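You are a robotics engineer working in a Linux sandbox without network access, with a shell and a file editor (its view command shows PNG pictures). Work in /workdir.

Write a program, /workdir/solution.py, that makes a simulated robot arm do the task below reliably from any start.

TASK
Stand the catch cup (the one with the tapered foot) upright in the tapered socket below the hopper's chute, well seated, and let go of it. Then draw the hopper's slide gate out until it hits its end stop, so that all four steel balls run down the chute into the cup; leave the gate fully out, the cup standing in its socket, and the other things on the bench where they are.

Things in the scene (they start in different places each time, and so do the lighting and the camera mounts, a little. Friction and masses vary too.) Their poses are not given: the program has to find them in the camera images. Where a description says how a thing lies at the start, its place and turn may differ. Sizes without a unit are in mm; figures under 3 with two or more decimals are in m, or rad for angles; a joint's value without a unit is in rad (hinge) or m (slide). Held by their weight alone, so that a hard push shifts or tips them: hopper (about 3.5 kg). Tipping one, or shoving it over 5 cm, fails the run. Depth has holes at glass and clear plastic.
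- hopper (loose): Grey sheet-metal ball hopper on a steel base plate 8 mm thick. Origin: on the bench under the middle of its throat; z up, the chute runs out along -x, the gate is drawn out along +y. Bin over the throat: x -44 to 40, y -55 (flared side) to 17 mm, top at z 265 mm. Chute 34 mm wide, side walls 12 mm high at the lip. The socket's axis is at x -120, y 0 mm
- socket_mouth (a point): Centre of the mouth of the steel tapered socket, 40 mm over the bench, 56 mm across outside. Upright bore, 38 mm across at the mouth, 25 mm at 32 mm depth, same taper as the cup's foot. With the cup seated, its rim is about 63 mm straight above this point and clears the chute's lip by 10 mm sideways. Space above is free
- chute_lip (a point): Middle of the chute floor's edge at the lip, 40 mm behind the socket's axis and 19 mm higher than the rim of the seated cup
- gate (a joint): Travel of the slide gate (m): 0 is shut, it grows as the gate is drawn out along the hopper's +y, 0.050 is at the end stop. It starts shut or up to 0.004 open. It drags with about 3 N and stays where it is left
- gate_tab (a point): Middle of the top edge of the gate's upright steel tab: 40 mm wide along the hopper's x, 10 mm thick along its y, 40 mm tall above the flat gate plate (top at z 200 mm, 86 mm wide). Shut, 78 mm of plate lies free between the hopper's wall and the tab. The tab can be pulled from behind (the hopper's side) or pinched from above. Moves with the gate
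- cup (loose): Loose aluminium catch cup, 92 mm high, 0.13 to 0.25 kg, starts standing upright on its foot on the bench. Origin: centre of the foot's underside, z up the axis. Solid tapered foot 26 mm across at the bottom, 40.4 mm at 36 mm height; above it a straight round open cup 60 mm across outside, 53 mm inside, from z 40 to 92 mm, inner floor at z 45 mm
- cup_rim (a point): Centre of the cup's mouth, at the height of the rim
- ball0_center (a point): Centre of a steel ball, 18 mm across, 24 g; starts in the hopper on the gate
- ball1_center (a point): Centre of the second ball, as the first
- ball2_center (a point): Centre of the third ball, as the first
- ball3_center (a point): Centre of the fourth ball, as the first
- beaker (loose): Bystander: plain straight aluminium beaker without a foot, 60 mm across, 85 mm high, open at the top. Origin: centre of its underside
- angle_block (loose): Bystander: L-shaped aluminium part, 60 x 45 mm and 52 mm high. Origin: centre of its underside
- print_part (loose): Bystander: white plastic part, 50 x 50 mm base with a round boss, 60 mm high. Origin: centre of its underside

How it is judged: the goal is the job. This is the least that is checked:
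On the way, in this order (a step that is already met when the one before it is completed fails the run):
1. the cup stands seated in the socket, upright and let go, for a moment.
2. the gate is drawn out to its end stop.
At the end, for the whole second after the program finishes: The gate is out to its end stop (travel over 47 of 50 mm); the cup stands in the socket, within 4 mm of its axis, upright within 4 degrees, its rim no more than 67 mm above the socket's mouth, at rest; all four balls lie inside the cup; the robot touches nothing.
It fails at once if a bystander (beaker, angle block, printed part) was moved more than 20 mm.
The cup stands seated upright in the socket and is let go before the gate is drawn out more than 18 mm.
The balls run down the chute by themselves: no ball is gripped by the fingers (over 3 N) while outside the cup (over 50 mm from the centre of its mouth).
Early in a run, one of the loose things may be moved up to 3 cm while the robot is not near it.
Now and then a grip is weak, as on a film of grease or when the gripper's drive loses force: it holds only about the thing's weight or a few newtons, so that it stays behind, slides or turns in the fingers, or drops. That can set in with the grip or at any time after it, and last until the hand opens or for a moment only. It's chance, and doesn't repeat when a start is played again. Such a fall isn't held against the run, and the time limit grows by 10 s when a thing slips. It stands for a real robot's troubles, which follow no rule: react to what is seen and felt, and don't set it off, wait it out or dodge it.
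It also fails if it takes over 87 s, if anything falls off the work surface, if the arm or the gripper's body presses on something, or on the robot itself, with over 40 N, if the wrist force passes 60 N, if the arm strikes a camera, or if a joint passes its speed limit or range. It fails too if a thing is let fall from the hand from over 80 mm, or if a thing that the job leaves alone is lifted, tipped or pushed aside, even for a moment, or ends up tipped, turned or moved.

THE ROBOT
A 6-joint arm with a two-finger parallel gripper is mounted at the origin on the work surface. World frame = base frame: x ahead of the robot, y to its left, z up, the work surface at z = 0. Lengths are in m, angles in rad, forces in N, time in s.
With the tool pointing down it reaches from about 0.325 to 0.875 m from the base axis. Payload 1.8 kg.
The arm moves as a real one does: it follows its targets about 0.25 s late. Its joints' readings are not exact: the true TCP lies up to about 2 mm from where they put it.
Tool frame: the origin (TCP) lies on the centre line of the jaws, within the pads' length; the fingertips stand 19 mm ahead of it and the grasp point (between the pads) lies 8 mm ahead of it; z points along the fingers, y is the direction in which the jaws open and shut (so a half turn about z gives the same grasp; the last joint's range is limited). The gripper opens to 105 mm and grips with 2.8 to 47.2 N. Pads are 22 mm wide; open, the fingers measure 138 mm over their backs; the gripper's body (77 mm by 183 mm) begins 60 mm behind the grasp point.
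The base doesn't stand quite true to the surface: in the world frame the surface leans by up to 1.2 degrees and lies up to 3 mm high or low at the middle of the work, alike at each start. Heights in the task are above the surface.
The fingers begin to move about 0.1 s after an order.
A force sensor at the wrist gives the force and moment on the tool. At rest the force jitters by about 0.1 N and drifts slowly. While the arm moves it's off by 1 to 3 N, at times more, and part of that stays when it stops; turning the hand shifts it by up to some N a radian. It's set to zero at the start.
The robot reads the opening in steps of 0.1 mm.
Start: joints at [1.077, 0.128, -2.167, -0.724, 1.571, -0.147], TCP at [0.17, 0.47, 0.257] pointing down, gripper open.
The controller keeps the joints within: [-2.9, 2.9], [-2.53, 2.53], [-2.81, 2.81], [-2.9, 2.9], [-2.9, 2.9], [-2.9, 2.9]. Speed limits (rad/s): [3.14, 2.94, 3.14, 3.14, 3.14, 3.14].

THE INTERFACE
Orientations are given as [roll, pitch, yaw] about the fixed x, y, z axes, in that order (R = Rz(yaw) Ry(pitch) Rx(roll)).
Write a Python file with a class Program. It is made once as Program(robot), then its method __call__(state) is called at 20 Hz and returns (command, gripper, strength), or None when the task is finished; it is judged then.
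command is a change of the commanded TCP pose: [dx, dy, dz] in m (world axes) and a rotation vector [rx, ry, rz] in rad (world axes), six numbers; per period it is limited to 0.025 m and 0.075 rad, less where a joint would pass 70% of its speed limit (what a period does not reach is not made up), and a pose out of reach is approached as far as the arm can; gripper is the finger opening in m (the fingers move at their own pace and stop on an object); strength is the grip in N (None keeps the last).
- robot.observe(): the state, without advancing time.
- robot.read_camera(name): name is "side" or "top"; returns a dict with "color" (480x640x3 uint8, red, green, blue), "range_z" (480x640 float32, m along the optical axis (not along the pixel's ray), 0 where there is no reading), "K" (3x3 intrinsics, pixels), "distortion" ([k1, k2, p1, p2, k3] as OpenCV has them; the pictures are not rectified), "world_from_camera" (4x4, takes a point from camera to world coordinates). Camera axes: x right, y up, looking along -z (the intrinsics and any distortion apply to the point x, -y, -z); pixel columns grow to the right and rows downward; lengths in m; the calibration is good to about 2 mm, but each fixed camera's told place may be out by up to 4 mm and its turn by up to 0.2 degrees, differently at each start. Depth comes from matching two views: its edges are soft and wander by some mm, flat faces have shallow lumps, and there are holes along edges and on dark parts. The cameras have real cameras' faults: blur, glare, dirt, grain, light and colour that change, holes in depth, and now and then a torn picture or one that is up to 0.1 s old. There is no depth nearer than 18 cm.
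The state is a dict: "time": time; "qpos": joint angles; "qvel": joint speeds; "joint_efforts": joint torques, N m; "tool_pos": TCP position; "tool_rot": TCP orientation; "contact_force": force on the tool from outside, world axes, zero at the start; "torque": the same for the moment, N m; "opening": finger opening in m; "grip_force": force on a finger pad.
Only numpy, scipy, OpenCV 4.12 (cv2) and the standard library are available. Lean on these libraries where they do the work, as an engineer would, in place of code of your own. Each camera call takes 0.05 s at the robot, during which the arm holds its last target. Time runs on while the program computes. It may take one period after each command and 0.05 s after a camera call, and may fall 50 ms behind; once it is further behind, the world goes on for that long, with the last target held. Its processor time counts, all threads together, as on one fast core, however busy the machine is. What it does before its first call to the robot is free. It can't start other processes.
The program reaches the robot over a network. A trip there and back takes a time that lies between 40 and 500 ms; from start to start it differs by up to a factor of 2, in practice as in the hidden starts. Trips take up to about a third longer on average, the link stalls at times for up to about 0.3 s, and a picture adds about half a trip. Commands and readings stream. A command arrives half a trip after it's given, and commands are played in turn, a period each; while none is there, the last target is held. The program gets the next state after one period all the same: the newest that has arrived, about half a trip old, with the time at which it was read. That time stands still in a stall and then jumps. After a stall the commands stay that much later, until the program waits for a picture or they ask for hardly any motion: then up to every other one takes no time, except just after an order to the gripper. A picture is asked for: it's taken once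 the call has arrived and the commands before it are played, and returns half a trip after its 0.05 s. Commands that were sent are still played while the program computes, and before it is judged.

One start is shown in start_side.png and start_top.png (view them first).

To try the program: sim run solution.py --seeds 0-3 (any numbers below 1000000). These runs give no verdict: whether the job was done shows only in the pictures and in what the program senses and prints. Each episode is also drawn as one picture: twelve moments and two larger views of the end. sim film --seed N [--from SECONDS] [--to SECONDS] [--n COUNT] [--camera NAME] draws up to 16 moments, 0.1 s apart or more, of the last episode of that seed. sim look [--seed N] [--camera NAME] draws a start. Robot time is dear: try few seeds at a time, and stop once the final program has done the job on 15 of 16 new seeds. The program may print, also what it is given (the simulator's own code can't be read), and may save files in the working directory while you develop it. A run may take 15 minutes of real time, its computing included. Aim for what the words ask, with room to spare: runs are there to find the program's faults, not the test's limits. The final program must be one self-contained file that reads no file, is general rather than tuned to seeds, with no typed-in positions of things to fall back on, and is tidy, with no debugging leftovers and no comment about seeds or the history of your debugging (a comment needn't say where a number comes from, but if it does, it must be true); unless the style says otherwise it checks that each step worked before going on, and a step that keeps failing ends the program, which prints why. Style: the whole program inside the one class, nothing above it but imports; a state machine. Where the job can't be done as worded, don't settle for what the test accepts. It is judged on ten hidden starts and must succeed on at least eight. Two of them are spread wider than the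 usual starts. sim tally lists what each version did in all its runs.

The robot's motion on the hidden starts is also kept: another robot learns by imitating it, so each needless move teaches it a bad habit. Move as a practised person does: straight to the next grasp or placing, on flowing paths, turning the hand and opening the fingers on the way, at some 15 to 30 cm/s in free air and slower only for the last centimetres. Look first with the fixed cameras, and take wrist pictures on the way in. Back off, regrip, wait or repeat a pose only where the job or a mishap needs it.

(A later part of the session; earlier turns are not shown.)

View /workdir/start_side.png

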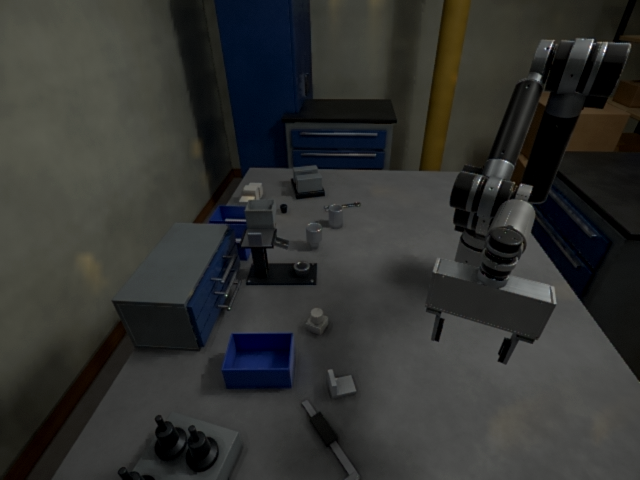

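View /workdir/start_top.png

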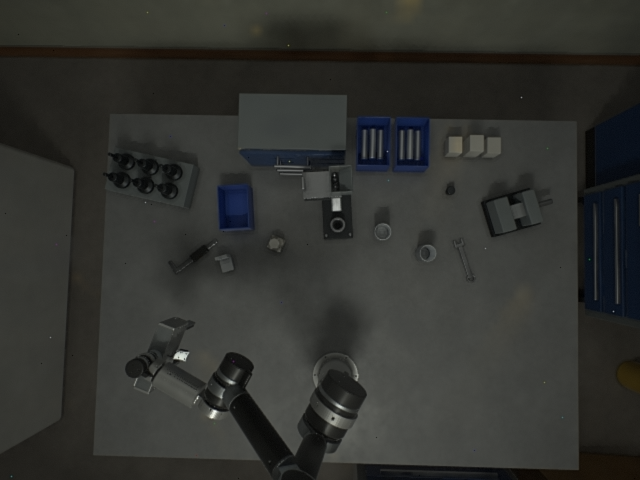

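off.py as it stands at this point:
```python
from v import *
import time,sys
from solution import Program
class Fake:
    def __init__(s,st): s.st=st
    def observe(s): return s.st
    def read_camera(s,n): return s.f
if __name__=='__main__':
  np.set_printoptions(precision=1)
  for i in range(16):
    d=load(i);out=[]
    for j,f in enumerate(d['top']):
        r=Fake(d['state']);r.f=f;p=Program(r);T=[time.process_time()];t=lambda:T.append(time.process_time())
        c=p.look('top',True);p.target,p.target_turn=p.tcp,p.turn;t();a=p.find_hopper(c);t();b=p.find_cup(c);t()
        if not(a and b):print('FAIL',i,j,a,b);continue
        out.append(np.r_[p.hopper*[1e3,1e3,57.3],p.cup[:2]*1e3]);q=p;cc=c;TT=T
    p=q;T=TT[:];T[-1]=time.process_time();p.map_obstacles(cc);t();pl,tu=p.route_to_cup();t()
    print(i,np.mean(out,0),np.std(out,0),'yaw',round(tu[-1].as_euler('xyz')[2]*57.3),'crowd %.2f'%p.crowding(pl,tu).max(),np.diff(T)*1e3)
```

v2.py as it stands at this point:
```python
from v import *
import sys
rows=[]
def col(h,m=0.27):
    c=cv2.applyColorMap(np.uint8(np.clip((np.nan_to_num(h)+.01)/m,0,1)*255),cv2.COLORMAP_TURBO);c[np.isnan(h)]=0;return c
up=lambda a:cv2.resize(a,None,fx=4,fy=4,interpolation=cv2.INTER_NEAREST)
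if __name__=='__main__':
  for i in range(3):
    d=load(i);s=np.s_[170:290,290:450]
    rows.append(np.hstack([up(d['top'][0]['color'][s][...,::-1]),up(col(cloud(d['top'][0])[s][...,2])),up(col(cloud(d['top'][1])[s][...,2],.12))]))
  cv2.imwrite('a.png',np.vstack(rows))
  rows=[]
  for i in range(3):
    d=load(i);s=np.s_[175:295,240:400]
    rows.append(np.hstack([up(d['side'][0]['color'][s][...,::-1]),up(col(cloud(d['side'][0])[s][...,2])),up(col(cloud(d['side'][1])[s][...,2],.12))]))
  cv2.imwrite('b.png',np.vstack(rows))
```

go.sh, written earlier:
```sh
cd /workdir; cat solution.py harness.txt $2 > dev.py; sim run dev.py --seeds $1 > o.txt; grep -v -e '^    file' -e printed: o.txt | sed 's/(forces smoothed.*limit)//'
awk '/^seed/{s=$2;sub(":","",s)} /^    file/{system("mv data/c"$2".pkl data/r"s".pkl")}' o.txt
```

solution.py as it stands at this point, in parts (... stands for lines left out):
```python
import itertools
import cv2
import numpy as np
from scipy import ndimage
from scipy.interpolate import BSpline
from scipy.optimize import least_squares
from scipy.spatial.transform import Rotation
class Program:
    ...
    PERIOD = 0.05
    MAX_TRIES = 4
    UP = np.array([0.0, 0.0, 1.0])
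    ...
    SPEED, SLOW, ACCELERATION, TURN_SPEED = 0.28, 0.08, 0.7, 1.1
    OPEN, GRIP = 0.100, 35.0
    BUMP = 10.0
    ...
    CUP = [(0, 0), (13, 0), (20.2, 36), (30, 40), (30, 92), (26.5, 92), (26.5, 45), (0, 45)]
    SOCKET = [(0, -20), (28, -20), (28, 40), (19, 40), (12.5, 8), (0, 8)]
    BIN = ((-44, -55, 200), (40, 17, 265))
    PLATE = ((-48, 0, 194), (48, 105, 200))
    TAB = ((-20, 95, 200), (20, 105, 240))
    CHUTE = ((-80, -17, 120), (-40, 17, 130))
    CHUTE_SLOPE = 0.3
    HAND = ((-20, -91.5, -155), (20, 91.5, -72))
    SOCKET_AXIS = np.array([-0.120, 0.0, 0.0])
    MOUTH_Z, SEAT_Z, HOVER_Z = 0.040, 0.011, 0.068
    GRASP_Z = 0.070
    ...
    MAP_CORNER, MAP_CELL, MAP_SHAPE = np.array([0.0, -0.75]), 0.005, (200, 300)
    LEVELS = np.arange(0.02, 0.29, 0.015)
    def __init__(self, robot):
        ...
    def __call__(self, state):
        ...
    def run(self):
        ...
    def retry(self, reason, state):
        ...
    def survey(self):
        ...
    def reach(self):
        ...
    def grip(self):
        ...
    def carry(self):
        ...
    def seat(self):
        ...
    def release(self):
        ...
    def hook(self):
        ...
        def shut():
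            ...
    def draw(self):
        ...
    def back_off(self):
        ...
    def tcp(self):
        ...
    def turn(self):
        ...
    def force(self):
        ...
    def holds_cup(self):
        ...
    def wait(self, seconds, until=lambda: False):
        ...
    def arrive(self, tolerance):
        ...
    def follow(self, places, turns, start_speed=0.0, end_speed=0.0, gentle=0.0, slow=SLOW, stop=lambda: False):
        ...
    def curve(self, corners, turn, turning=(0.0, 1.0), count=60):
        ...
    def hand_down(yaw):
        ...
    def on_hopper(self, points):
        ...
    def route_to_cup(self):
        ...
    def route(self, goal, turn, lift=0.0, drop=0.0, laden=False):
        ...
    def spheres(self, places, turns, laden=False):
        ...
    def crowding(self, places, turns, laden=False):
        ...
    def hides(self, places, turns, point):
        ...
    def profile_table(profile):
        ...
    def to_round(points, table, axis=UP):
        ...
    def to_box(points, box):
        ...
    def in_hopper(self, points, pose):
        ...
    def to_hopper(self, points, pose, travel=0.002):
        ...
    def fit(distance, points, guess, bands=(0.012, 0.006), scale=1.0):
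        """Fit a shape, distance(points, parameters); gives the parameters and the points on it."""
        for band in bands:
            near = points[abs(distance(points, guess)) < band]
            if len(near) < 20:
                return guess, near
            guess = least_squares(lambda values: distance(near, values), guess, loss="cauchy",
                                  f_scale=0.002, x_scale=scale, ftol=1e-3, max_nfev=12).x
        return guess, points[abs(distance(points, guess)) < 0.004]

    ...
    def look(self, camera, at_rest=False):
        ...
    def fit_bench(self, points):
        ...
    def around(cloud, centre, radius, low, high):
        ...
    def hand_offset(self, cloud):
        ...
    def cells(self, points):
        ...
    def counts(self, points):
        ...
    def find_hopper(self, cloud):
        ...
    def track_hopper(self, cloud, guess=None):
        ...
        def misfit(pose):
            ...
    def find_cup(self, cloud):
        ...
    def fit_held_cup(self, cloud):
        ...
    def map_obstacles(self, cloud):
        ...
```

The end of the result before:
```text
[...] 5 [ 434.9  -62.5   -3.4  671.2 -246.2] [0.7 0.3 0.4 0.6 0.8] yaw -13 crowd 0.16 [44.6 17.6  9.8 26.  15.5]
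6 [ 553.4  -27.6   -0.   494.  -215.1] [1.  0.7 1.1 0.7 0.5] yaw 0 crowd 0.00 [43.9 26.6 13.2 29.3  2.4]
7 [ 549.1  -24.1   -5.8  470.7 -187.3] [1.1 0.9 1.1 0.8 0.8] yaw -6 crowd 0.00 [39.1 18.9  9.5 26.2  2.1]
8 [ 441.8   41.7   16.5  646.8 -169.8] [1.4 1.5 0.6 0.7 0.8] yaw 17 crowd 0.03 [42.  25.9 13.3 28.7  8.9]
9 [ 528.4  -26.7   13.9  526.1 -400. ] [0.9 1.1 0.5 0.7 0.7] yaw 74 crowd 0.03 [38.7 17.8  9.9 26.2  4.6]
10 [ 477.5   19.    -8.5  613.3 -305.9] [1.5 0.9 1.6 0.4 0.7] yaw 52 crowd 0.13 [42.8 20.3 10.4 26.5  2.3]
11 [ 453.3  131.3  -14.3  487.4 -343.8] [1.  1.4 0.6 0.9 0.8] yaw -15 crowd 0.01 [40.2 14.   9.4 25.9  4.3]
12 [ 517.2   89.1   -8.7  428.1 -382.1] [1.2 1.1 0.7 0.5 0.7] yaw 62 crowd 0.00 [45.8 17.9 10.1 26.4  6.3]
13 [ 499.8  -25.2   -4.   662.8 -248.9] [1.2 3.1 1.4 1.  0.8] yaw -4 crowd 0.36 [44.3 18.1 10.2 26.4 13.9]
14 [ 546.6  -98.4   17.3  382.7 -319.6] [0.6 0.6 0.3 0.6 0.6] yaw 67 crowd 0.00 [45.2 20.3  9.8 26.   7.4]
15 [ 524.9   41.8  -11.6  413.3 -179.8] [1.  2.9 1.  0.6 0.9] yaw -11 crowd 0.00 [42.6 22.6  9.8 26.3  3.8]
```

```bash
cd /workdir; sed -i 's/loss="cauchy"/loss="soft_l1"/; s/ftol=1e-3, max_nfev=12/ftol=1e-4, max_nfev=15/' solution.py; OMP_NUM_THREADS=1 OPENBLAS_NUM_THREADS=1 python3 off.py; bash go.sh 0-2; ls pics
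```

```text
0 [ 453.4  -21.5  -13.8  467.8 -344.7] [2.1 1.2 1.3 0.4 0.6] yaw 66 crowd 0.10 [44.3 27.3 11.3 28.3  4.4]
1 [ 482.1  -30.4   21.1  647.3 -207.9] [0.3 0.2 0.5 0.4 0.7] yaw 11 crowd 0.14 [41.9 26.4 11.8 26.7 15.3]
2 [ 474.1  -61.8  -11.   611.3 -200.2] [0.7 1.4 0.7 0.3 0.6] yaw 89 crowd 1.52 [39.1 27.5 10.2 26.2 15.2]
3 [ 440.9   16.     6.2  495.8 -224.1] [0.7 1.1 0.5 0.8 0.2] yaw 66 crowd 0.00 [41.  21.1  9.8 26.   2.3]
4 [ 496.7   -0.1  -12.5  515.5 -247.2] [0.6 0.8 0.3 0.7 0.7] yaw -13 crowd 0.00 [43.  26.7 10.  26.2  2.6]
5 [ 434.6  -62.5   -3.5  671.1 -246.1] [0.7 0.3 0.5 0.4 0.7] yaw -13 crowd 0.16 [45.1 21.2  9.8 26.3 16. ]
6 [ 552.8  -27.9   -1.2  494.  -215.4] [0.7 0.7 1.1 0.7 0.5] yaw -1 crowd 0.00 [45.3 31.  13.4 30.1  2.4]
7 [ 549.1  -24.1   -6.   470.6 -187.4] [0.7 0.9 1.1 0.7 0.7] yaw -7 crowd 0.00 [37.8 20.6  9.9 26.2  2.3]
8 [ 441.6   41.8   16.6  647.2 -170.1] [1.  1.1 0.5 0.7 0.8] yaw 17 crowd 0.03 [41.  29.2 13.9 31.5  9.1]
9 [ 528.2  -26.5   13.9  526.3 -400.2] [0.6 1.2 1.  0.7 0.7] yaw 66 crowd 0.15 [39.9 27.  10.2 26.5  3.5]
10 [ 477.3   18.9   -9.   613.5 -306.2] [1.1 0.8 1.1 0.4 0.6] yaw 60 crowd 0.00 [51.2 39.2 10.9 29.1  4.4]
11 [ 453.7  131.8  -14.5  487.5 -344.1] [0.9 1.  0.4 0.9 0.9] yaw -15 crowd 0.00 [45.9 18.6 10.3 27.4  5. ]
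12 [ 517.6   89.3   -9.   428.1 -382.4] [0.6 0.9 0.6 0.5 0.7] yaw 62 crowd 0.01 [45.3 25.9 10.7 27.5  7.7]
13 [ 500.   -24.8   -4.   662.8 -248.9] [1.  1.4 0.8 0.9 0.6] yaw -4 crowd 0.29 [48.3 27.7 10.8 27.9 14.9]
14 [ 546.5  -98.2   17.2  382.6 -319.6] [0.6 0.6 0.4 0.6 0.5] yaw 67 crowd 0.00 [44.9 24.7 11.4 28.3  7.1]
15 [ 524.3   42.5  -11.5  413.3 -180.1] [0.9 1.8 1.  0.6 0.9] yaw -11 crowd 0.00 [44.9 27.6 10.7 28.2  3.8]
seed 0: ran (20.94 s, 0.29 s of it while the program computed)
  peaks : {'wrist_N': 8.73, 'joint_speed': 0.48}
      survey hand [ 3.4 -0.4 -0.4]
      survey hopper True [452.7 -21.9 -14.9]
      survey cup True [ 468.1 -345.5    0. ]
      reach hopper True [453.2 -22.  -12.7]
      reach cup True [ 468.2 -344.8    0. ]
      grip hopper True [451.2 -24.3 -12.8]
      seat hand [-4.4  0.3 -3.4]
      seat hopper True [455.2 -24.9 -12.8]
      seat held [-14.3   0.2  70.1] [ 0.   0.  57.3] (188,)
    survey@0.0 reach@0.2 grip@4.9 carry@5.7 seat@7.6 release@10.7 hook@11.1 draw@12.5
seed 1: ran (19.96 s, 0.3 s of it while the program computed)
  peaks : {'wrist_N': 8.21, 'joint_speed': 0.32}
      survey hand [-4.5  2.9  1.2]
      survey hopper True [485.6 -27.9  21.2]
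      survey cup True [ 647.3 -207.6    0. ]
      reach hopper False 
      reach cup True [ 670.9 -218.1    0. ]
      grip hopper True [482.6 -38.1  22. ]
      seat hand [ 0.7 -2.4 -0.2]
      seat hopper True [480.3 -35.   21.3]
      seat held [-4.7 -0.9 70.2] [ 0.   0.  57.3] (128,)
    survey@0.0 reach@0.2 grip@4.9 carry@5.6 seat@7.2 release@10.2 hook@10.5 draw@11.9
seed 2: ran (20.99 s, 0.33 s of it while the program computed)
  peaks : {'wrist_N': 14.73, 'joint_speed': 0.42}
      survey hand [ 3.9 -2.5  1.7]
      survey hopper True [475.1 -62.2 -10.9]
      survey cup True [ 611.1 -200.8    0. ]
      reach hopper False 
      reach cup True [ 625.6 -189.4    0. ]
      grip hopper True [486.3 -56.3  -8. ]
      seat hand [3.7 3.5 1.2]
      seat hopper True [481.9 -59.1  -8.5]
      seat held [ 0.8 -0.9 76.6] [ 0.   0.  57.3] (131,)
    survey@0.0 reach@0.2 grip@5.0 carry@5.8 seat@8.1 release@11.0 hook@11.3 draw@12.7
seed 0 drawn, picture: /workdir/pics/film_19_0.png
seed 1 drawn, picture: /workdir/pics/film_19_1.png
seed 2 drawn, picture: /workdir/pics/film_19_2.png
3 run
film_16_10.png
film_16_11.png
film_16_12.png
film_16_13.png
film_16_14.png
film_16_15.png
film_16_6.png
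film_16_7.png
film_16_8.png
film_16_9.png
film_19_0.png
film_19_1.png
film_19_2.png
```

View /workdir/pics/film_19_2.png

```bash
cd /workdir; cat > lg.py <<'E'
import pickle,sys,numpy as np
np.set_printoptions(precision=1,suppress=True,linewidth=200)
d=pickle.load(open(f'data/r{sys.argv[1]}.pkl','rb'));k=int(sys.argv[3]) if len(sys.argv)>3 else 1
for n,st,tg,tcp,f,op in [x for x in d['st'] if x[0] in sys.argv[2].split(',')][::k]:
    print(n,'%.2f'%st['time'],tg*1e3,tcp*1e3,'F',f,'M',st['torque']*100,'%.1f %.1f'%(st['opening']*1e3,st['grip_force']))
E
cat > pv.py <<'E'
from v2 import *
rows=[]
for s in sys.argv[1:]:
    d=pickle.load(open(f'data/r{s}.pkl','rb'));a=[];b=[]
    for n,cur,st,f in d['pics'][1:][:8]:
        sl=np.s_[150:310,280:440] if n=='top' else np.s_[160:320,210:370]
        c=f['color'][sl][...,::-1].astype(float);c=np.uint8(np.clip(c*120/c.mean(),0,255))
        c=cv2.resize(c,(320,320));cv2.putText(c,cur,(2,15),0,.6,(0,255,255));a.append(c);b.append(cv2.resize(col(cloud(f)[sl][...,2]),(320,320),interpolation=0))
    r=np.vstack([np.hstack(a),np.hstack(b)]);rows.append(r)
w=max(r.shape[1] for r in rows)
cv2.imwrite('a.png',np.vstack([np.pad(r,((0,0),(0,w-r.shape[1]),(0,0))) for r in rows]))
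E
python3 pv.py 0 1 2; python3 lg.py 0 grip,carry,seat,release,hook,draw 2
```

View /workdir/a.png

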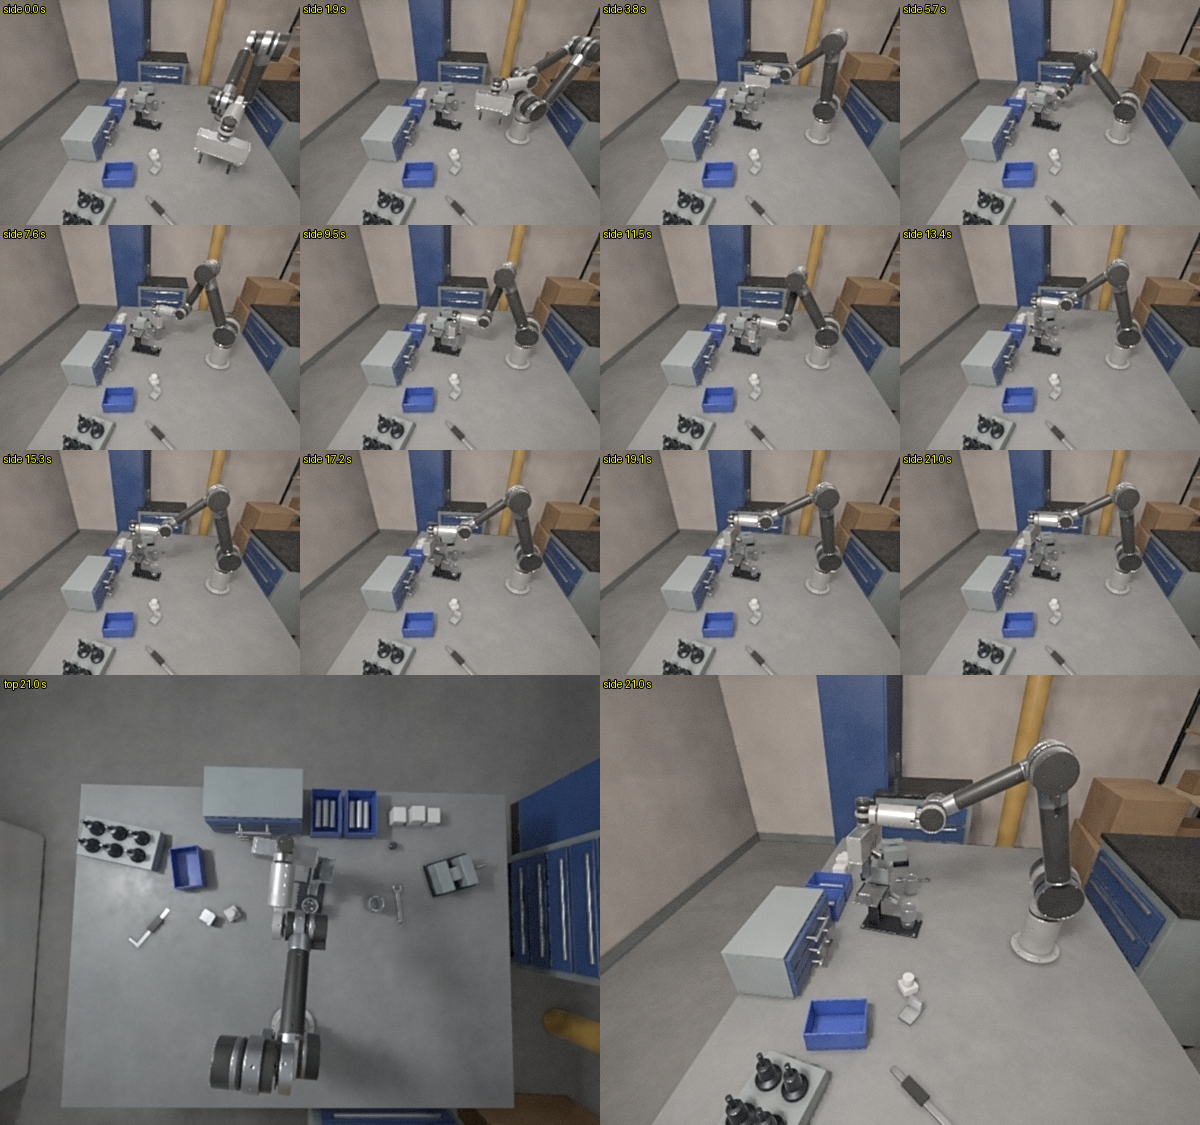

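```text
grip 4.92 [ 468.2 -344.8   70. ] [ 468.3 -344.9   95.7] F [ 1.3 -0.2  0.4] M [-1.5 -3.9 -0.7] 100.0 0.0
grip 5.02 [ 468.2 -344.8   70. ] [ 468.5 -345.2   87.7] F [ 1.4 -0.7  0. ] M [-1.9 -3.2 -1.4] 100.0 0.0
grip 5.12 [ 468.2 -344.8   70. ] [ 468.2 -345.2   79.6] F [ 0.4 -0.2 -0.3] M [-2.4 -2.5 -0.8] 100.0 0.0
grip 5.22 [ 468.2 -344.8   70. ] [ 467.7 -344.9   73.7] F [ 1.4 -0.7 -0.1] M [-2.3 -2.7 -0.9] 100.0 0.0
grip 5.61 [ 468.2 -344.8   70. ] [ 468.3 -345.5   71.9] F [ 1.3 -0.1  0.3] M [-5.6 -8.8 -0.4] 74.6 0.2
carry 5.71 [ 468.2 -344.8   71.7] [ 468.3 -345.5   71.7] F [ 0.1 -0.2  2.2] M [ 1.2 16.2 -1.5] 58.4 34.7
carry 5.81 [ 468.2 -344.8   80.5] [ 468.3 -345.5   71.6] F [0.7 0.2 4. ] M [-1.3  7.3 -2.3] 58.4 34.7
carry 5.91 [ 468.2 -344.8   96.2] [ 468.3 -345.5   71.7] F [0.7 0.1 4. ] M [-1.3  7.6 -1.9] 58.4 34.7
carry 6.01 [ 468.2 -344.8  119. ] [ 468.3 -345.5   71.7] F [0.6 0.1 4.1] M [-1.6  7.2 -0.3] 58.4 34.7
carry 6.11 [ 466.4 -321.7  130.4] [ 467.6 -344.9   72. ] F [ 1.1 -0.2 -2.5] M [-1.4 -5.3 -0.5] 58.4 34.7
carry 6.21 [ 464.3 -294.   133.7] [ 466.9 -344.    79.8] F [ 0.3 -0.6 -2.6] M [ 0.8 -4.3 -0.2] 58.4 34.7
carry 6.31 [ 462.1 -266.2  135.6] [ 467.7 -344.    97.2] F [-0.7 -3.  -4.2] M [-12.4  -5.3   0.9] 57.6 34.9
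carry 6.40 [ 460.3 -242.2  136.7] [ 469.3 -339.3  115.8] F [ 1.1 -1.7 -1.5] M [-14.6  -7.7   0.1] 57.6 34.9
carry 6.50 [ 458.7 -221.   137.4] [ 468.5 -321.6  128. ] F [-0.1 -1.7 -1.3] M [-8.8 -7.5  0.4] 57.6 34.9
carry 6.61 [ 457.1 -201.2  137.9] [ 465.3 -294.3  132. ] F [ 0.6 -0.7 -2.2] M [ 2.2 -2.7 -0.7] 57.6 34.9
carry 6.71 [ 455.7 -181.9  138.2] [ 463.5 -269.1  134.5] F [ 3.4 -0.7 -0.4] M [ 0.1 -8.1 -1.2] 57.6 34.9
carry 6.80 [ 454.2 -162.6  138.4] [ 462.  -247.7  136. ] F [ 1.8 -1.5 -2.1] M [-1.1 -9.4 -1.3] 57.6 34.9
carry 6.91 [ 452.7 -142.7  138.6] [ 460.2 -224.1  137. ] F [ 1.6 -0.7 -0.8] M [ -3.6 -11.7  -1.9] 57.6 34.9
carry 7.00 [ 451.  -121.4  138.6] [ 458.8 -205.4  137.5] F [ 2.9 -1.7 -1.2] M [ -5.3 -12.   -2.6] 57.6 34.9
carry 7.11 [449.1 -96.8 138.6] [ 457.2 -183.9  137.9] F [ 3.  -1.5 -1. ] M [ -8.4 -14.1  -3.9] 57.6 34.9
carry 7.21 [447.1 -70.4 138.5] [ 455.8 -164.1  138.1] F [ 3.1 -2.3 -1.3] M [ -9.7 -14.5  -3.4] 57.6 34.9
carry 7.30 [445.5 -49.4 138.3] [ 454.5 -146.   138.3] F [ 3.5 -3.3 -2.2] M [-14.3 -15.6  -4.6] 57.6 34.9
carry 7.40 [444.3 -34.1 138.1] [ 453.  -124.6  138.3] F [ 3.5 -3.3 -0.3] M [-17.7 -15.9  -4.9] 57.6 34.9
carry 7.51 [443.6 -24.6 138. ] [451.4 -98.7 138.3] F [ 3.4 -3.8 -2.1] M [-15.7 -17.3  -5.9] 57.6 34.9
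seat 7.61 [443.4 -22.5 138. ] [449.7 -75.2 138.3] F [ 3.7 -4.2 -2.6] M [-14.3 -16.8  -6.1] 57.6 34.9
seat 7.71 [443.4 -22.5 138. ] [448.1 -55.  138.2] F [ 3.6 -3.3 -1.9] M [-14.1 -16.3  -6.7] 57.6 34.9
seat 7.80 [443.4 -22.5 138. ] [446.9 -40.8 138.1] F [ 4.1 -3.7 -1.6] M [-14.1 -16.6  -6.3] 57.6 34.9
seat 7.91 [443.4 -22.5 138. ] [445.8 -30.3 138. ] F [ 3.8 -3.5 -1.2] M [-14.4 -17.1  -6.5] 57.6 34.9
seat 8.00 [443.4 -22.5 138. ] [445.1 -26.2 138.1] F [ 3.5 -4.9 -1.7] M [-16.9 -16.8  -5.8] 57.6 34.9
seat 8.11 [445.1 -22.8 137.5] [443.9 -22.5 138.8] F [ 4.  -5.4 -1.6] M [-18.5 -17.   -6.7] 57.6 34.9
seat 8.43 [453.3 -24.5 135.1] [443.8 -22.3 138.8] F [ 3.8 -5.2 -1.6] M [-19.8 -16.4  -6.5] 57.6 34.9
seat 8.53 [465.9 -27.2 129.7] [443.7 -22.1 138.8] F [ 3.8 -4.9 -1.7] M [-20.5 -15.4  -5.9] 57.6 34.9
seat 8.63 [469.1 -27.8 121.6] [443.8 -22.  138.8] F [ 3.9 -5.2 -1.9] M [-20.  -16.1  -6.4] 57.6 34.9
seat 8.73 [469.1 -27.8 117.2] [446.1 -22.4 139.2] F [ 3.4 -4.5 -1.2] M [-16.6  -4.3  -5.8] 57.6 34.9
seat 8.83 [469.1 -27.8 113.2] [456.3 -24.5 138.1] F [ 4.1 -4.8 -1.4] M [-20.7 -19.8  -6.4] 57.6 34.9
seat 8.93 [469.1 -27.8 109.2] [462.2 -25.8 130.6] F [ 3.5 -5.2 -1.4] M [-19.2 -18.6  -6.4] 57.6 34.9
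seat 9.03 [469.1 -27.8 105.2] [465.3 -26.5 121.8] F [ 4.  -5.5 -1. ] M [-20.7 -17.7  -5.9] 57.6 34.9
seat 9.13 [469.1 -27.8 101.2] [467.1 -26.9 116.9] F [ 4.1 -5.1 -1.5] M [-19.4 -17.8  -6.5] 57.6 34.9
seat 9.23 [469.1 -27.8  97.2] [468.3 -27.1 113.6] F [ 3.8 -4.9 -1.8] M [-19.6 -17.1  -5.9] 57.6 34.9
seat 9.33 [469.1 -27.8  93.2] [469.1 -27.3 110.2] F [ 4.2 -5.  -1.8] M [-19.  -16.5  -6.3] 57.6 34.9
seat 9.43 [469.1 -27.8  89.2] [469.6 -27.4 106.4] F [ 3.7 -3.5 -0.7] M [ 8.7 -9.5 -7.3] 57.6 35.0
seat 9.53 [469.1 -27.8  85.2] [469.9 -27.1 102.4] F [ 3.  -0.4  0. ] M [ 88.9  13.5 -11.2] 57.5 35.3
seat 9.63 [469.1 -27.8  81.2] [470.2 -27.1  98.4] F [ 2.6 -1.1  0.4] M [78.9 32.8 -9.2] 57.5 35.5
seat 9.73 [469.1 -27.8  81. ] [470.2 -27.2  94.7] F [ 1.7 -1.   0.1] M [ 76.6  39.7 -10.2] 57.5 35.6
seat 9.83 [469.1 -27.8  81. ] [470.5 -27.3  91.6] F [ 1.  -0.9  0.6] M [74.3 56.6 -8.8] 57.5 35.8
seat 9.93 [469.1 -27.8  81. ] [470.6 -27.4  88.1] F [ 0.3 -0.9  0.3] M [71.1 65.4 -8.9] 57.5 36.0
seat 10.03 [469.1 -27.8  81. ] [470.9 -27.4  85.3] F [ 2.3 -0.3  6.4] M [93.9 47.4 -9.5] 57.5 37.1
seat 10.12 [469.1 -27.8  81. ] [471.7 -27.8  84.5] F [ 6.2 -2.7  7.2] M [ 45.8 -32.8  -8.7] 57.2 32.1
seat 10.23 [469.1 -27.8  81. ] [471.9 -27.9  84.2] F [ 5.3 -3.3  8.3] M [ 36.1 -17.7  -7.4] 57.2 31.9
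seat 10.33 [469.1 -27.8  81. ] [472.  -27.9  84.2] F [ 5.1 -3.2  8.5] M [39.6 -8.  -7. ] 57.1 31.9
seat 10.43 [469.1 -27.8  81. ] [472.  -27.9  84.1] F [ 5.  -3.4  8.7] M [37.5 -5.2 -7.6] 57.1 31.9
seat 10.53 [469.1 -27.8  81. ] [472.  -27.9  84.1] F [ 4.9 -3.2  8.8] M [38.8 -2.  -7.1] 57.1 31.9
seat 10.62 [469.1 -27.8  81. ] [472.  -27.9  84.1] F [ 4.8 -3.3  8.9] M [37.  -3.1 -8.1] 57.1 31.9
release 10.73 [469.1 -27.8  81. ] [472.  -27.9  84.1] F [ 4.8 -3.4  8.6] M [36.6 -2.3 -8.1] 57.1 31.9
release 10.82 [469.1 -27.8  81. ] [472.  -27.9  84.1] F [ 4.9 -3.4  8.8] M [36.8 -3.6 -7.8] 57.1 31.9
release 10.93 [469.1 -27.8  81. ] [472.  -27.9  84.1] F [ 4.8 -3.3  8.8] M [37.1 -3.7 -8.2] 57.1 31.9
release 11.03 [469.1 -27.8  81. ] [471.7 -28.3  83.8] F [ 3.1 -4.9 -0.3] M [-16.8  -5.9  -5.7] 61.3 0.0
hook 11.13 [468.8 -27.8  82.7] [471.6 -28.2  83.5] F [ 3.6 -5.1 -0.2] M [-18.9 -10.6  -6.1] 77.8 0.0
hook 11.23 [467.3 -27.4  91.3] [471.5 -28.2  83.3] F [ 3.7 -4.8  0. ] M [-18.7 -11.8  -6.2] 84.1 0.0
hook 11.32 [464.7 -26.7 106.9] [471.5 -28.2  83.3] F [ 3.6 -5.   0.1] M [-19.8 -12.3  -6.2] 84.8 0.0
hook 11.43 [461.2 -25.5 129.3] [471.2 -28.2  83. ] F [ 4.5 -5.3  0. ] M [-20.2 -17.   -6.5] 85.0 0.0
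hook 11.53 [457.6 -23.3 157. ] [467.6 -27.4  80.9] F [ 3.8 -5.2 -0.8] M [-18.3 -13.7  -5.8] 85.0 0.0
hook 11.63 [456.7 -18.7 184.5] [465.1 -26.7  86.1] F [ 3.8 -5.4  0.3] M [-19.  -14.3  -5.8] 85.0 0.0
hook 11.72 [463.2  -7.1 209. ] [463.6 -26.1  98.2] F [ 4.2 -5.7  0.4] M [-19.8 -15.7  -6.3] 85.0 0.0
hook 11.83 [473.1   7.6 230.7] [461.1 -25.2 119.1] F [ 3.5 -5.7 -0.3] M [-19.4 -17.2  -6.2] 85.0 0.0
hook 11.93 [489.8  20.2 248.6] [456.1 -23.2 142. ] F [ 4.7 -6.3 -0.4] M [-20.8  -9.2  -5.5] 85.0 0.0
hook 12.03 [516.6  22.2 253.8] [455.5 -18.3 167.4] F [ 3.  -6.4 -0.9] M [-21.6 -10.7  -5.5] 85.0 0.0
hook 12.13 [542.1  17.1 249.3] [460.7  -9.6 192.9] F [ 4.  -5.5 -0.4] M [-22.3 -11.1  -6.4] 85.0 0.0
hook 12.23 [562.   13.7 244.2] [469.6   2.  215.5] F [ 3.2 -4.7  0.8] M [-18.1  -9.1  -6.3] 80.9 0.0
hook 12.32 [576.4  12.2 239.4] [483.5  11.6 233. ] F [ 3.2 -3.8  0.8] M [-14.6  -9.3  -5.8] 65.9 0.0
hook 12.43 [584.9  11.9 235.8] [506.4  16.9 247.4] F [ 3.  -4.   1.9] M [-15.2 -12.2  -5.7] 45.5 0.0
draw 12.53 [586.6  11.9 235. ] [528.4  16.8 249.3] F [ 3.8 -2.9  1.4] M [-18.2 -15.1  -7. ] 26.4 0.0
draw 12.62 [586.6  11.9 235. ] [546.3  15.1 245.2] F [ 3.9 -4.7  0.4] M [-19.  -15.9  -5.2] 9.0 0.0
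draw 12.73 [586.6  11.9 235. ] [563.1  13.4 239.6] F [ 4.  -5.5  0.5] M [-19.7 -17.   -6.4] 1.0 0.0
draw 12.83 [586.6  11.9 235. ] [573.5  12.7 235.8] F [ 3.5 -4.9  0.3] M [-19.7 -16.3  -6.4] 0.5 0.0
draw 12.93 [586.6  11.9 235. ] [580.1  12.4 235.2] F [ 4.2 -5.1 -0.1] M [-19.4 -16.5  -5.6] 0.5 0.0
draw 13.03 [586.6  11.9 235. ] [583.6  12.3 236. ] F [ 4.1 -5.1  0.4] M [-19.2 -14.6  -6.7] 0.5 0.0
draw 13.13 [586.6  11.9 235. ] [585.3  12.3 236.6] F [ 3.9 -4.9  0.5] M [-19.  -14.3  -5.4] 0.5 0.0
draw 13.49 [587.   13.9 235. ] [586.7  12.4 236. ] F [ 3.5 -4.8  0.1] M [-18.6 -12.7  -5.7] 0.5 0.0
draw 13.58 [587.5  15.8 235. ] [586.7  12.5 235.9] F [ 3.7 -4.8  0.2] M [-19.  -12.7  -5.3] 0.5 0.0
draw 13.69 [587.9  17.8 235. ] [586.8  12.4 236. ] F [ 3.7 -4.8  0.3] M [-19.3 -12.3  -5.6] 0.5 0.0
draw 13.78 [588.4  19.7 235. ] [587.   13.  235.9] F [ 3.7 -5.   0.4] M [-19.7 -13.3  -6.1] 0.5 0.0
draw 13.88 [588.8  21.7 235. ] [587.3  14.6 235.9] F [ 3.5 -5.1  0.1] M [-18.7 -13.5  -5.3] 0.5 0.0
draw 13.99 [589.3  23.7 235. ] [587.7  16.7 235.8] F [ 3.5 -4.9  0.7] M [-18.9 -12.5  -5.7] 0.5 0.0
draw 14.09 [589.7  25.6 235. ] [588.2  18.5 235.9] F [ 3.5 -4.8  0.4] M [-19.7 -12.5  -6.2] 0.5 0.0
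draw 14.18 [590.1  27.6 235. ] [588.6  20.3 235.9] F [ 3.8 -4.8  0.3] M [-19.1 -12.9  -6.2] 0.5 0.0
draw 14.29 [590.6  29.5 235. ] [589.1  22.3 235.9] F [ 3.9 -4.8  0.3] M [-19.6 -12.9  -6.4] 0.5 0.0
draw 14.39 [591.   31.5 235. ] [589.5  24.2 235.9] F [ 4.  -5.2  0.2] M [-19.4 -13.1  -5.9] 0.5 0.0
draw 14.49 [591.5  33.4 235. ] [589.9  26.1 235.9] F [ 3.9 -4.9  0.3] M [-19.5 -13.4  -5.5] 0.5 0.0
draw 14.58 [591.9  35.4 235. ] [590.3  27.9 235.9] F [ 4.  -5.  -0.2] M [-19.6 -13.4  -5.9] 0.5 0.0
draw 14.69 [592.4  37.3 235. ] [590.8  29.8 235.8] F [ 2.7 -8.3  0.6] M [-69.9   5.9  -4.5] 0.5 1.5
draw 14.79 [592.8  39.3 235. ] [591.2  31.5 235.8] F [ 1.9 -7.8  1.4] M [-65.2  21.4  -2. ] 0.5 1.6
draw 14.89 [593.2  41.2 235. ] [591.6  33.5 235.8] F [ 1.7 -8.2  1. ] M [-66.   20.4  -2.1] 0.5 1.6
draw 14.99 [593.7  43.2 235. ] [592.1  35.6 235.9] F [ 1.5 -7.8  1.2] M [-65.   24.6  -1.6] 0.5 1.6
draw 15.09 [594.1  45.1 235. ] [592.5  37.6 235.8] F [ 1.3 -7.5  1.4] M [-64.3  26.1  -1. ] 0.5 1.6
draw 15.18 [594.6  47.1 235. ] [592.9  39.5 235.8] F [ 1.4 -7.5  1.2] M [-64.4  27.2  -0.7] 0.5 1.6
draw 15.29 [595.  49. 235.] [593.4  41.7 235.8] F [ 1.3 -7.5  1.1] M [-64.3  30.   -0.8] 0.5 1.6
draw 15.38 [595.5  51.  235. ] [593.8  43.5 235.8] F [ 1.2 -8.   1.3] M [-63.4  32.7  -0.5] 0.5 1.6
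draw 15.49 [595.9  52.9 235. ] [594.3  45.6 235.8] F [ 0.7 -7.7  1.5] M [-62.1  37.8  -0.4] 0.5 1.6
draw 15.59 [596.3  54.9 235. ] [594.7  47.6 235.8] F [ 0.9 -7.9  1.4] M [-61.3  41.1   0.1] 0.5 1.6
draw 15.68 [596.8  56.8 235. ] [595.1  49.4 235.7] F [ 1.  -7.6  1.2] M [-59.9  45.    1.3] 0.5 1.6
draw 15.79 [597.2  58.8 235. ] [595.6  51.4 235.8] F [ 0.7 -7.3  1.3] M [-59.   49.    0.7] 0.5 1.6
draw 15.89 [597.7  60.7 235. ] [596.   53.3 235.8] F [ 0.8 -7.2  0.9] M [-57.4  44.6   0.3] 0.5 1.5
draw 15.98 [598.1  62.7 235. ] [596.5  55.1 235.8] F [ 0.6 -7.3  1. ] M [-59.2  45.4   0.2] 0.5 1.6
draw 16.08 [598.6  64.6 235. ] [596.9  57.1 235.7] F [ 0.7 -7.6  1. ] M [-59.3  49.1   1.3] 0.5 1.6
draw 16.19 [599.   66.6 235. ] [597.4  59.2 235.7] F [ 0.5 -7.5  0.8] M [-59.7  49.4   1.1] 0.5 1.6
draw 16.29 [599.4  68.5 235. ] [598.   61.  235.9] F [ 2.8 -8.3 -0.2] M [-70.3   8.2  -3.5] 0.5 1.6
draw 16.39 [599.9  70.5 235. ] [598.5  63.  235.9] F [ 2.4 -8.3  0. ] M [-70.2   6.   -3.8] 0.5 1.6
draw 16.48 [600.3  72.4 235. ] [598.9  64.6 235.9] F [ 3.  -8.  -0.5] M [-71.2   5.3  -3.3] 0.5 1.6
draw 16.59 [600.8  74.4 235. ] [599.3  66.8 235.9] F [ 2.9 -8.2 -0.6] M [-72.2   0.9  -4.6] 0.5 1.6
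draw 16.69 [601.2  76.3 235. ] [599.7  68.6 235.9] F [ 2.8 -7.8 -0.4] M [-71.9  -0.3  -4.4] 0.5 1.6
draw 16.79 [601.7  78.3 235. ] [600.1  70.3 235.9] F [ 3.4 -8.2 -0.7] M [-74.   -4.6  -4.9] 0.5 1.6
draw 16.89 [602.1  80.2 235. ] [600.5  72.1 235.9] F [ 3.9 -8.4 -0.4] M [-74.5  -5.   -5.4] 0.5 1.6
draw 16.99 [602.5  82.2 235. ] [600.9  74.  235.9] F [ 3.4 -8.4 -0.4] M [-74.2  -4.1  -5.3] 0.5 1.6
draw 17.09 [601.2  75.6 235.8] [601.2  75.6 235.8] F [  2.2 -12.    0.2] M [-138.2   18.5   -3. ] 0.5 3.6
draw 17.19 [601.2  75.6 235.8] [601.5  77.2 235.6] F [  1.  -11.6   0.4] M [-128.4   37.8   -0.2] 0.5 3.4
draw 17.28 [601.2  75.6 235.8] [601.9  78.9 235.7] F [  0.9 -11.1   0.8] M [-124.9   37.4    0.4] 0.5 3.3
draw 17.39 [601.2  75.6 235.8] [602.4  80.3 235.9] F [ 2.2 -8.6  1.3] M [-76.1  17.1  -2.1] 0.5 1.8
draw 17.49 [601.2  75.6 235.8] [602.4  80.3 235.8] F [ 2.3 -8.3  1.2] M [-71.2  15.3  -1.6] 0.5 1.7
draw 17.59 [601.2  75.6 235.8] [602.4  80.3 235.9] F [ 3.5 -7.9  0.6] M [-69.4  -5.8  -4.4] 0.5 1.5
draw 17.69 [600.8  73.9 235.9] [602.7  77.9 235.9] F [ 3.9 -4.4  0.4] M [-66.5 -18.7  -6.5] 0.5 1.3
draw 18.04 [599.2  66.6 240.1] [602.9  77.1 236.6] F [ 3.9 -4.9  0.2] M [-18.9 -13.2  -5.5] 0.5 0.0
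draw 18.15 [597.7  60.  254.1] [602.9  76.5 237.6] F [ 4.  -4.9  0.5] M [-18.8 -14.7  -5.6] 0.5 0.0
draw 18.25 [597.   56.9 273.5] [601.9  75.4 237.2] F [ 3.4 -5.  -0.2] M [-16.8 -12.7  -6. ] 0.5 0.0
draw 18.35 [596.8  56.2 287.3] [600.4  71.8 237.9] F [ 4.2 -4.7  0.1] M [-17.6 -13.3  -6.6] 0.5 0.0
draw 18.45 [596.8  56.1 295.2] [597.4  66.2 242.9] F [ 3.7 -4.8 -0.1] M [-19.2 -17.1  -5.8] 0.5 0.0
draw 18.55 [596.8  56.1 295.8] [593.7  61.4 253.3] F [ 2.8 -5.   0.1] M [-20.8 -11.8  -4.8] 0.5 0.0
draw 18.65 [596.8  56.1 295.8] [593.9  58.5 269.3] F [ 3.5 -4.6 -0.5] M [-20.4 -14.2  -5.6] 0.5 0.0
draw 18.75 [596.8  56.1 295.8] [593.9  57.1 282.1] F [ 3.9 -5.3  1. ] M [-20.2 -12.9  -6.6] 0.5 0.0
draw 18.84 [596.8  56.1 295.8] [594.6  56.7 289.6] F [ 3.5 -4.2  0.3] M [-19.8 -13.5  -6.3] 0.5 0.0
draw 18.95 [596.8  56.1 295.8] [595.6  56.6 293.1] F [ 4.1 -4.7  0.1] M [-19.2 -13.2  -5.9] 0.5 0.0
draw 19.05 [596.8  56.1 295.8] [596.   56.6 293.9] F [ 4.  -5.1  0.1] M [-19.2 -14.2  -5.8] 0.5 0.0
draw 19.15 [596.8  56.1 295.8] [597.   56.6 296.7] F [ 3.9 -4.8 -0. ] M [-19.4 -14.4  -5.7] 0.5 0.0
```

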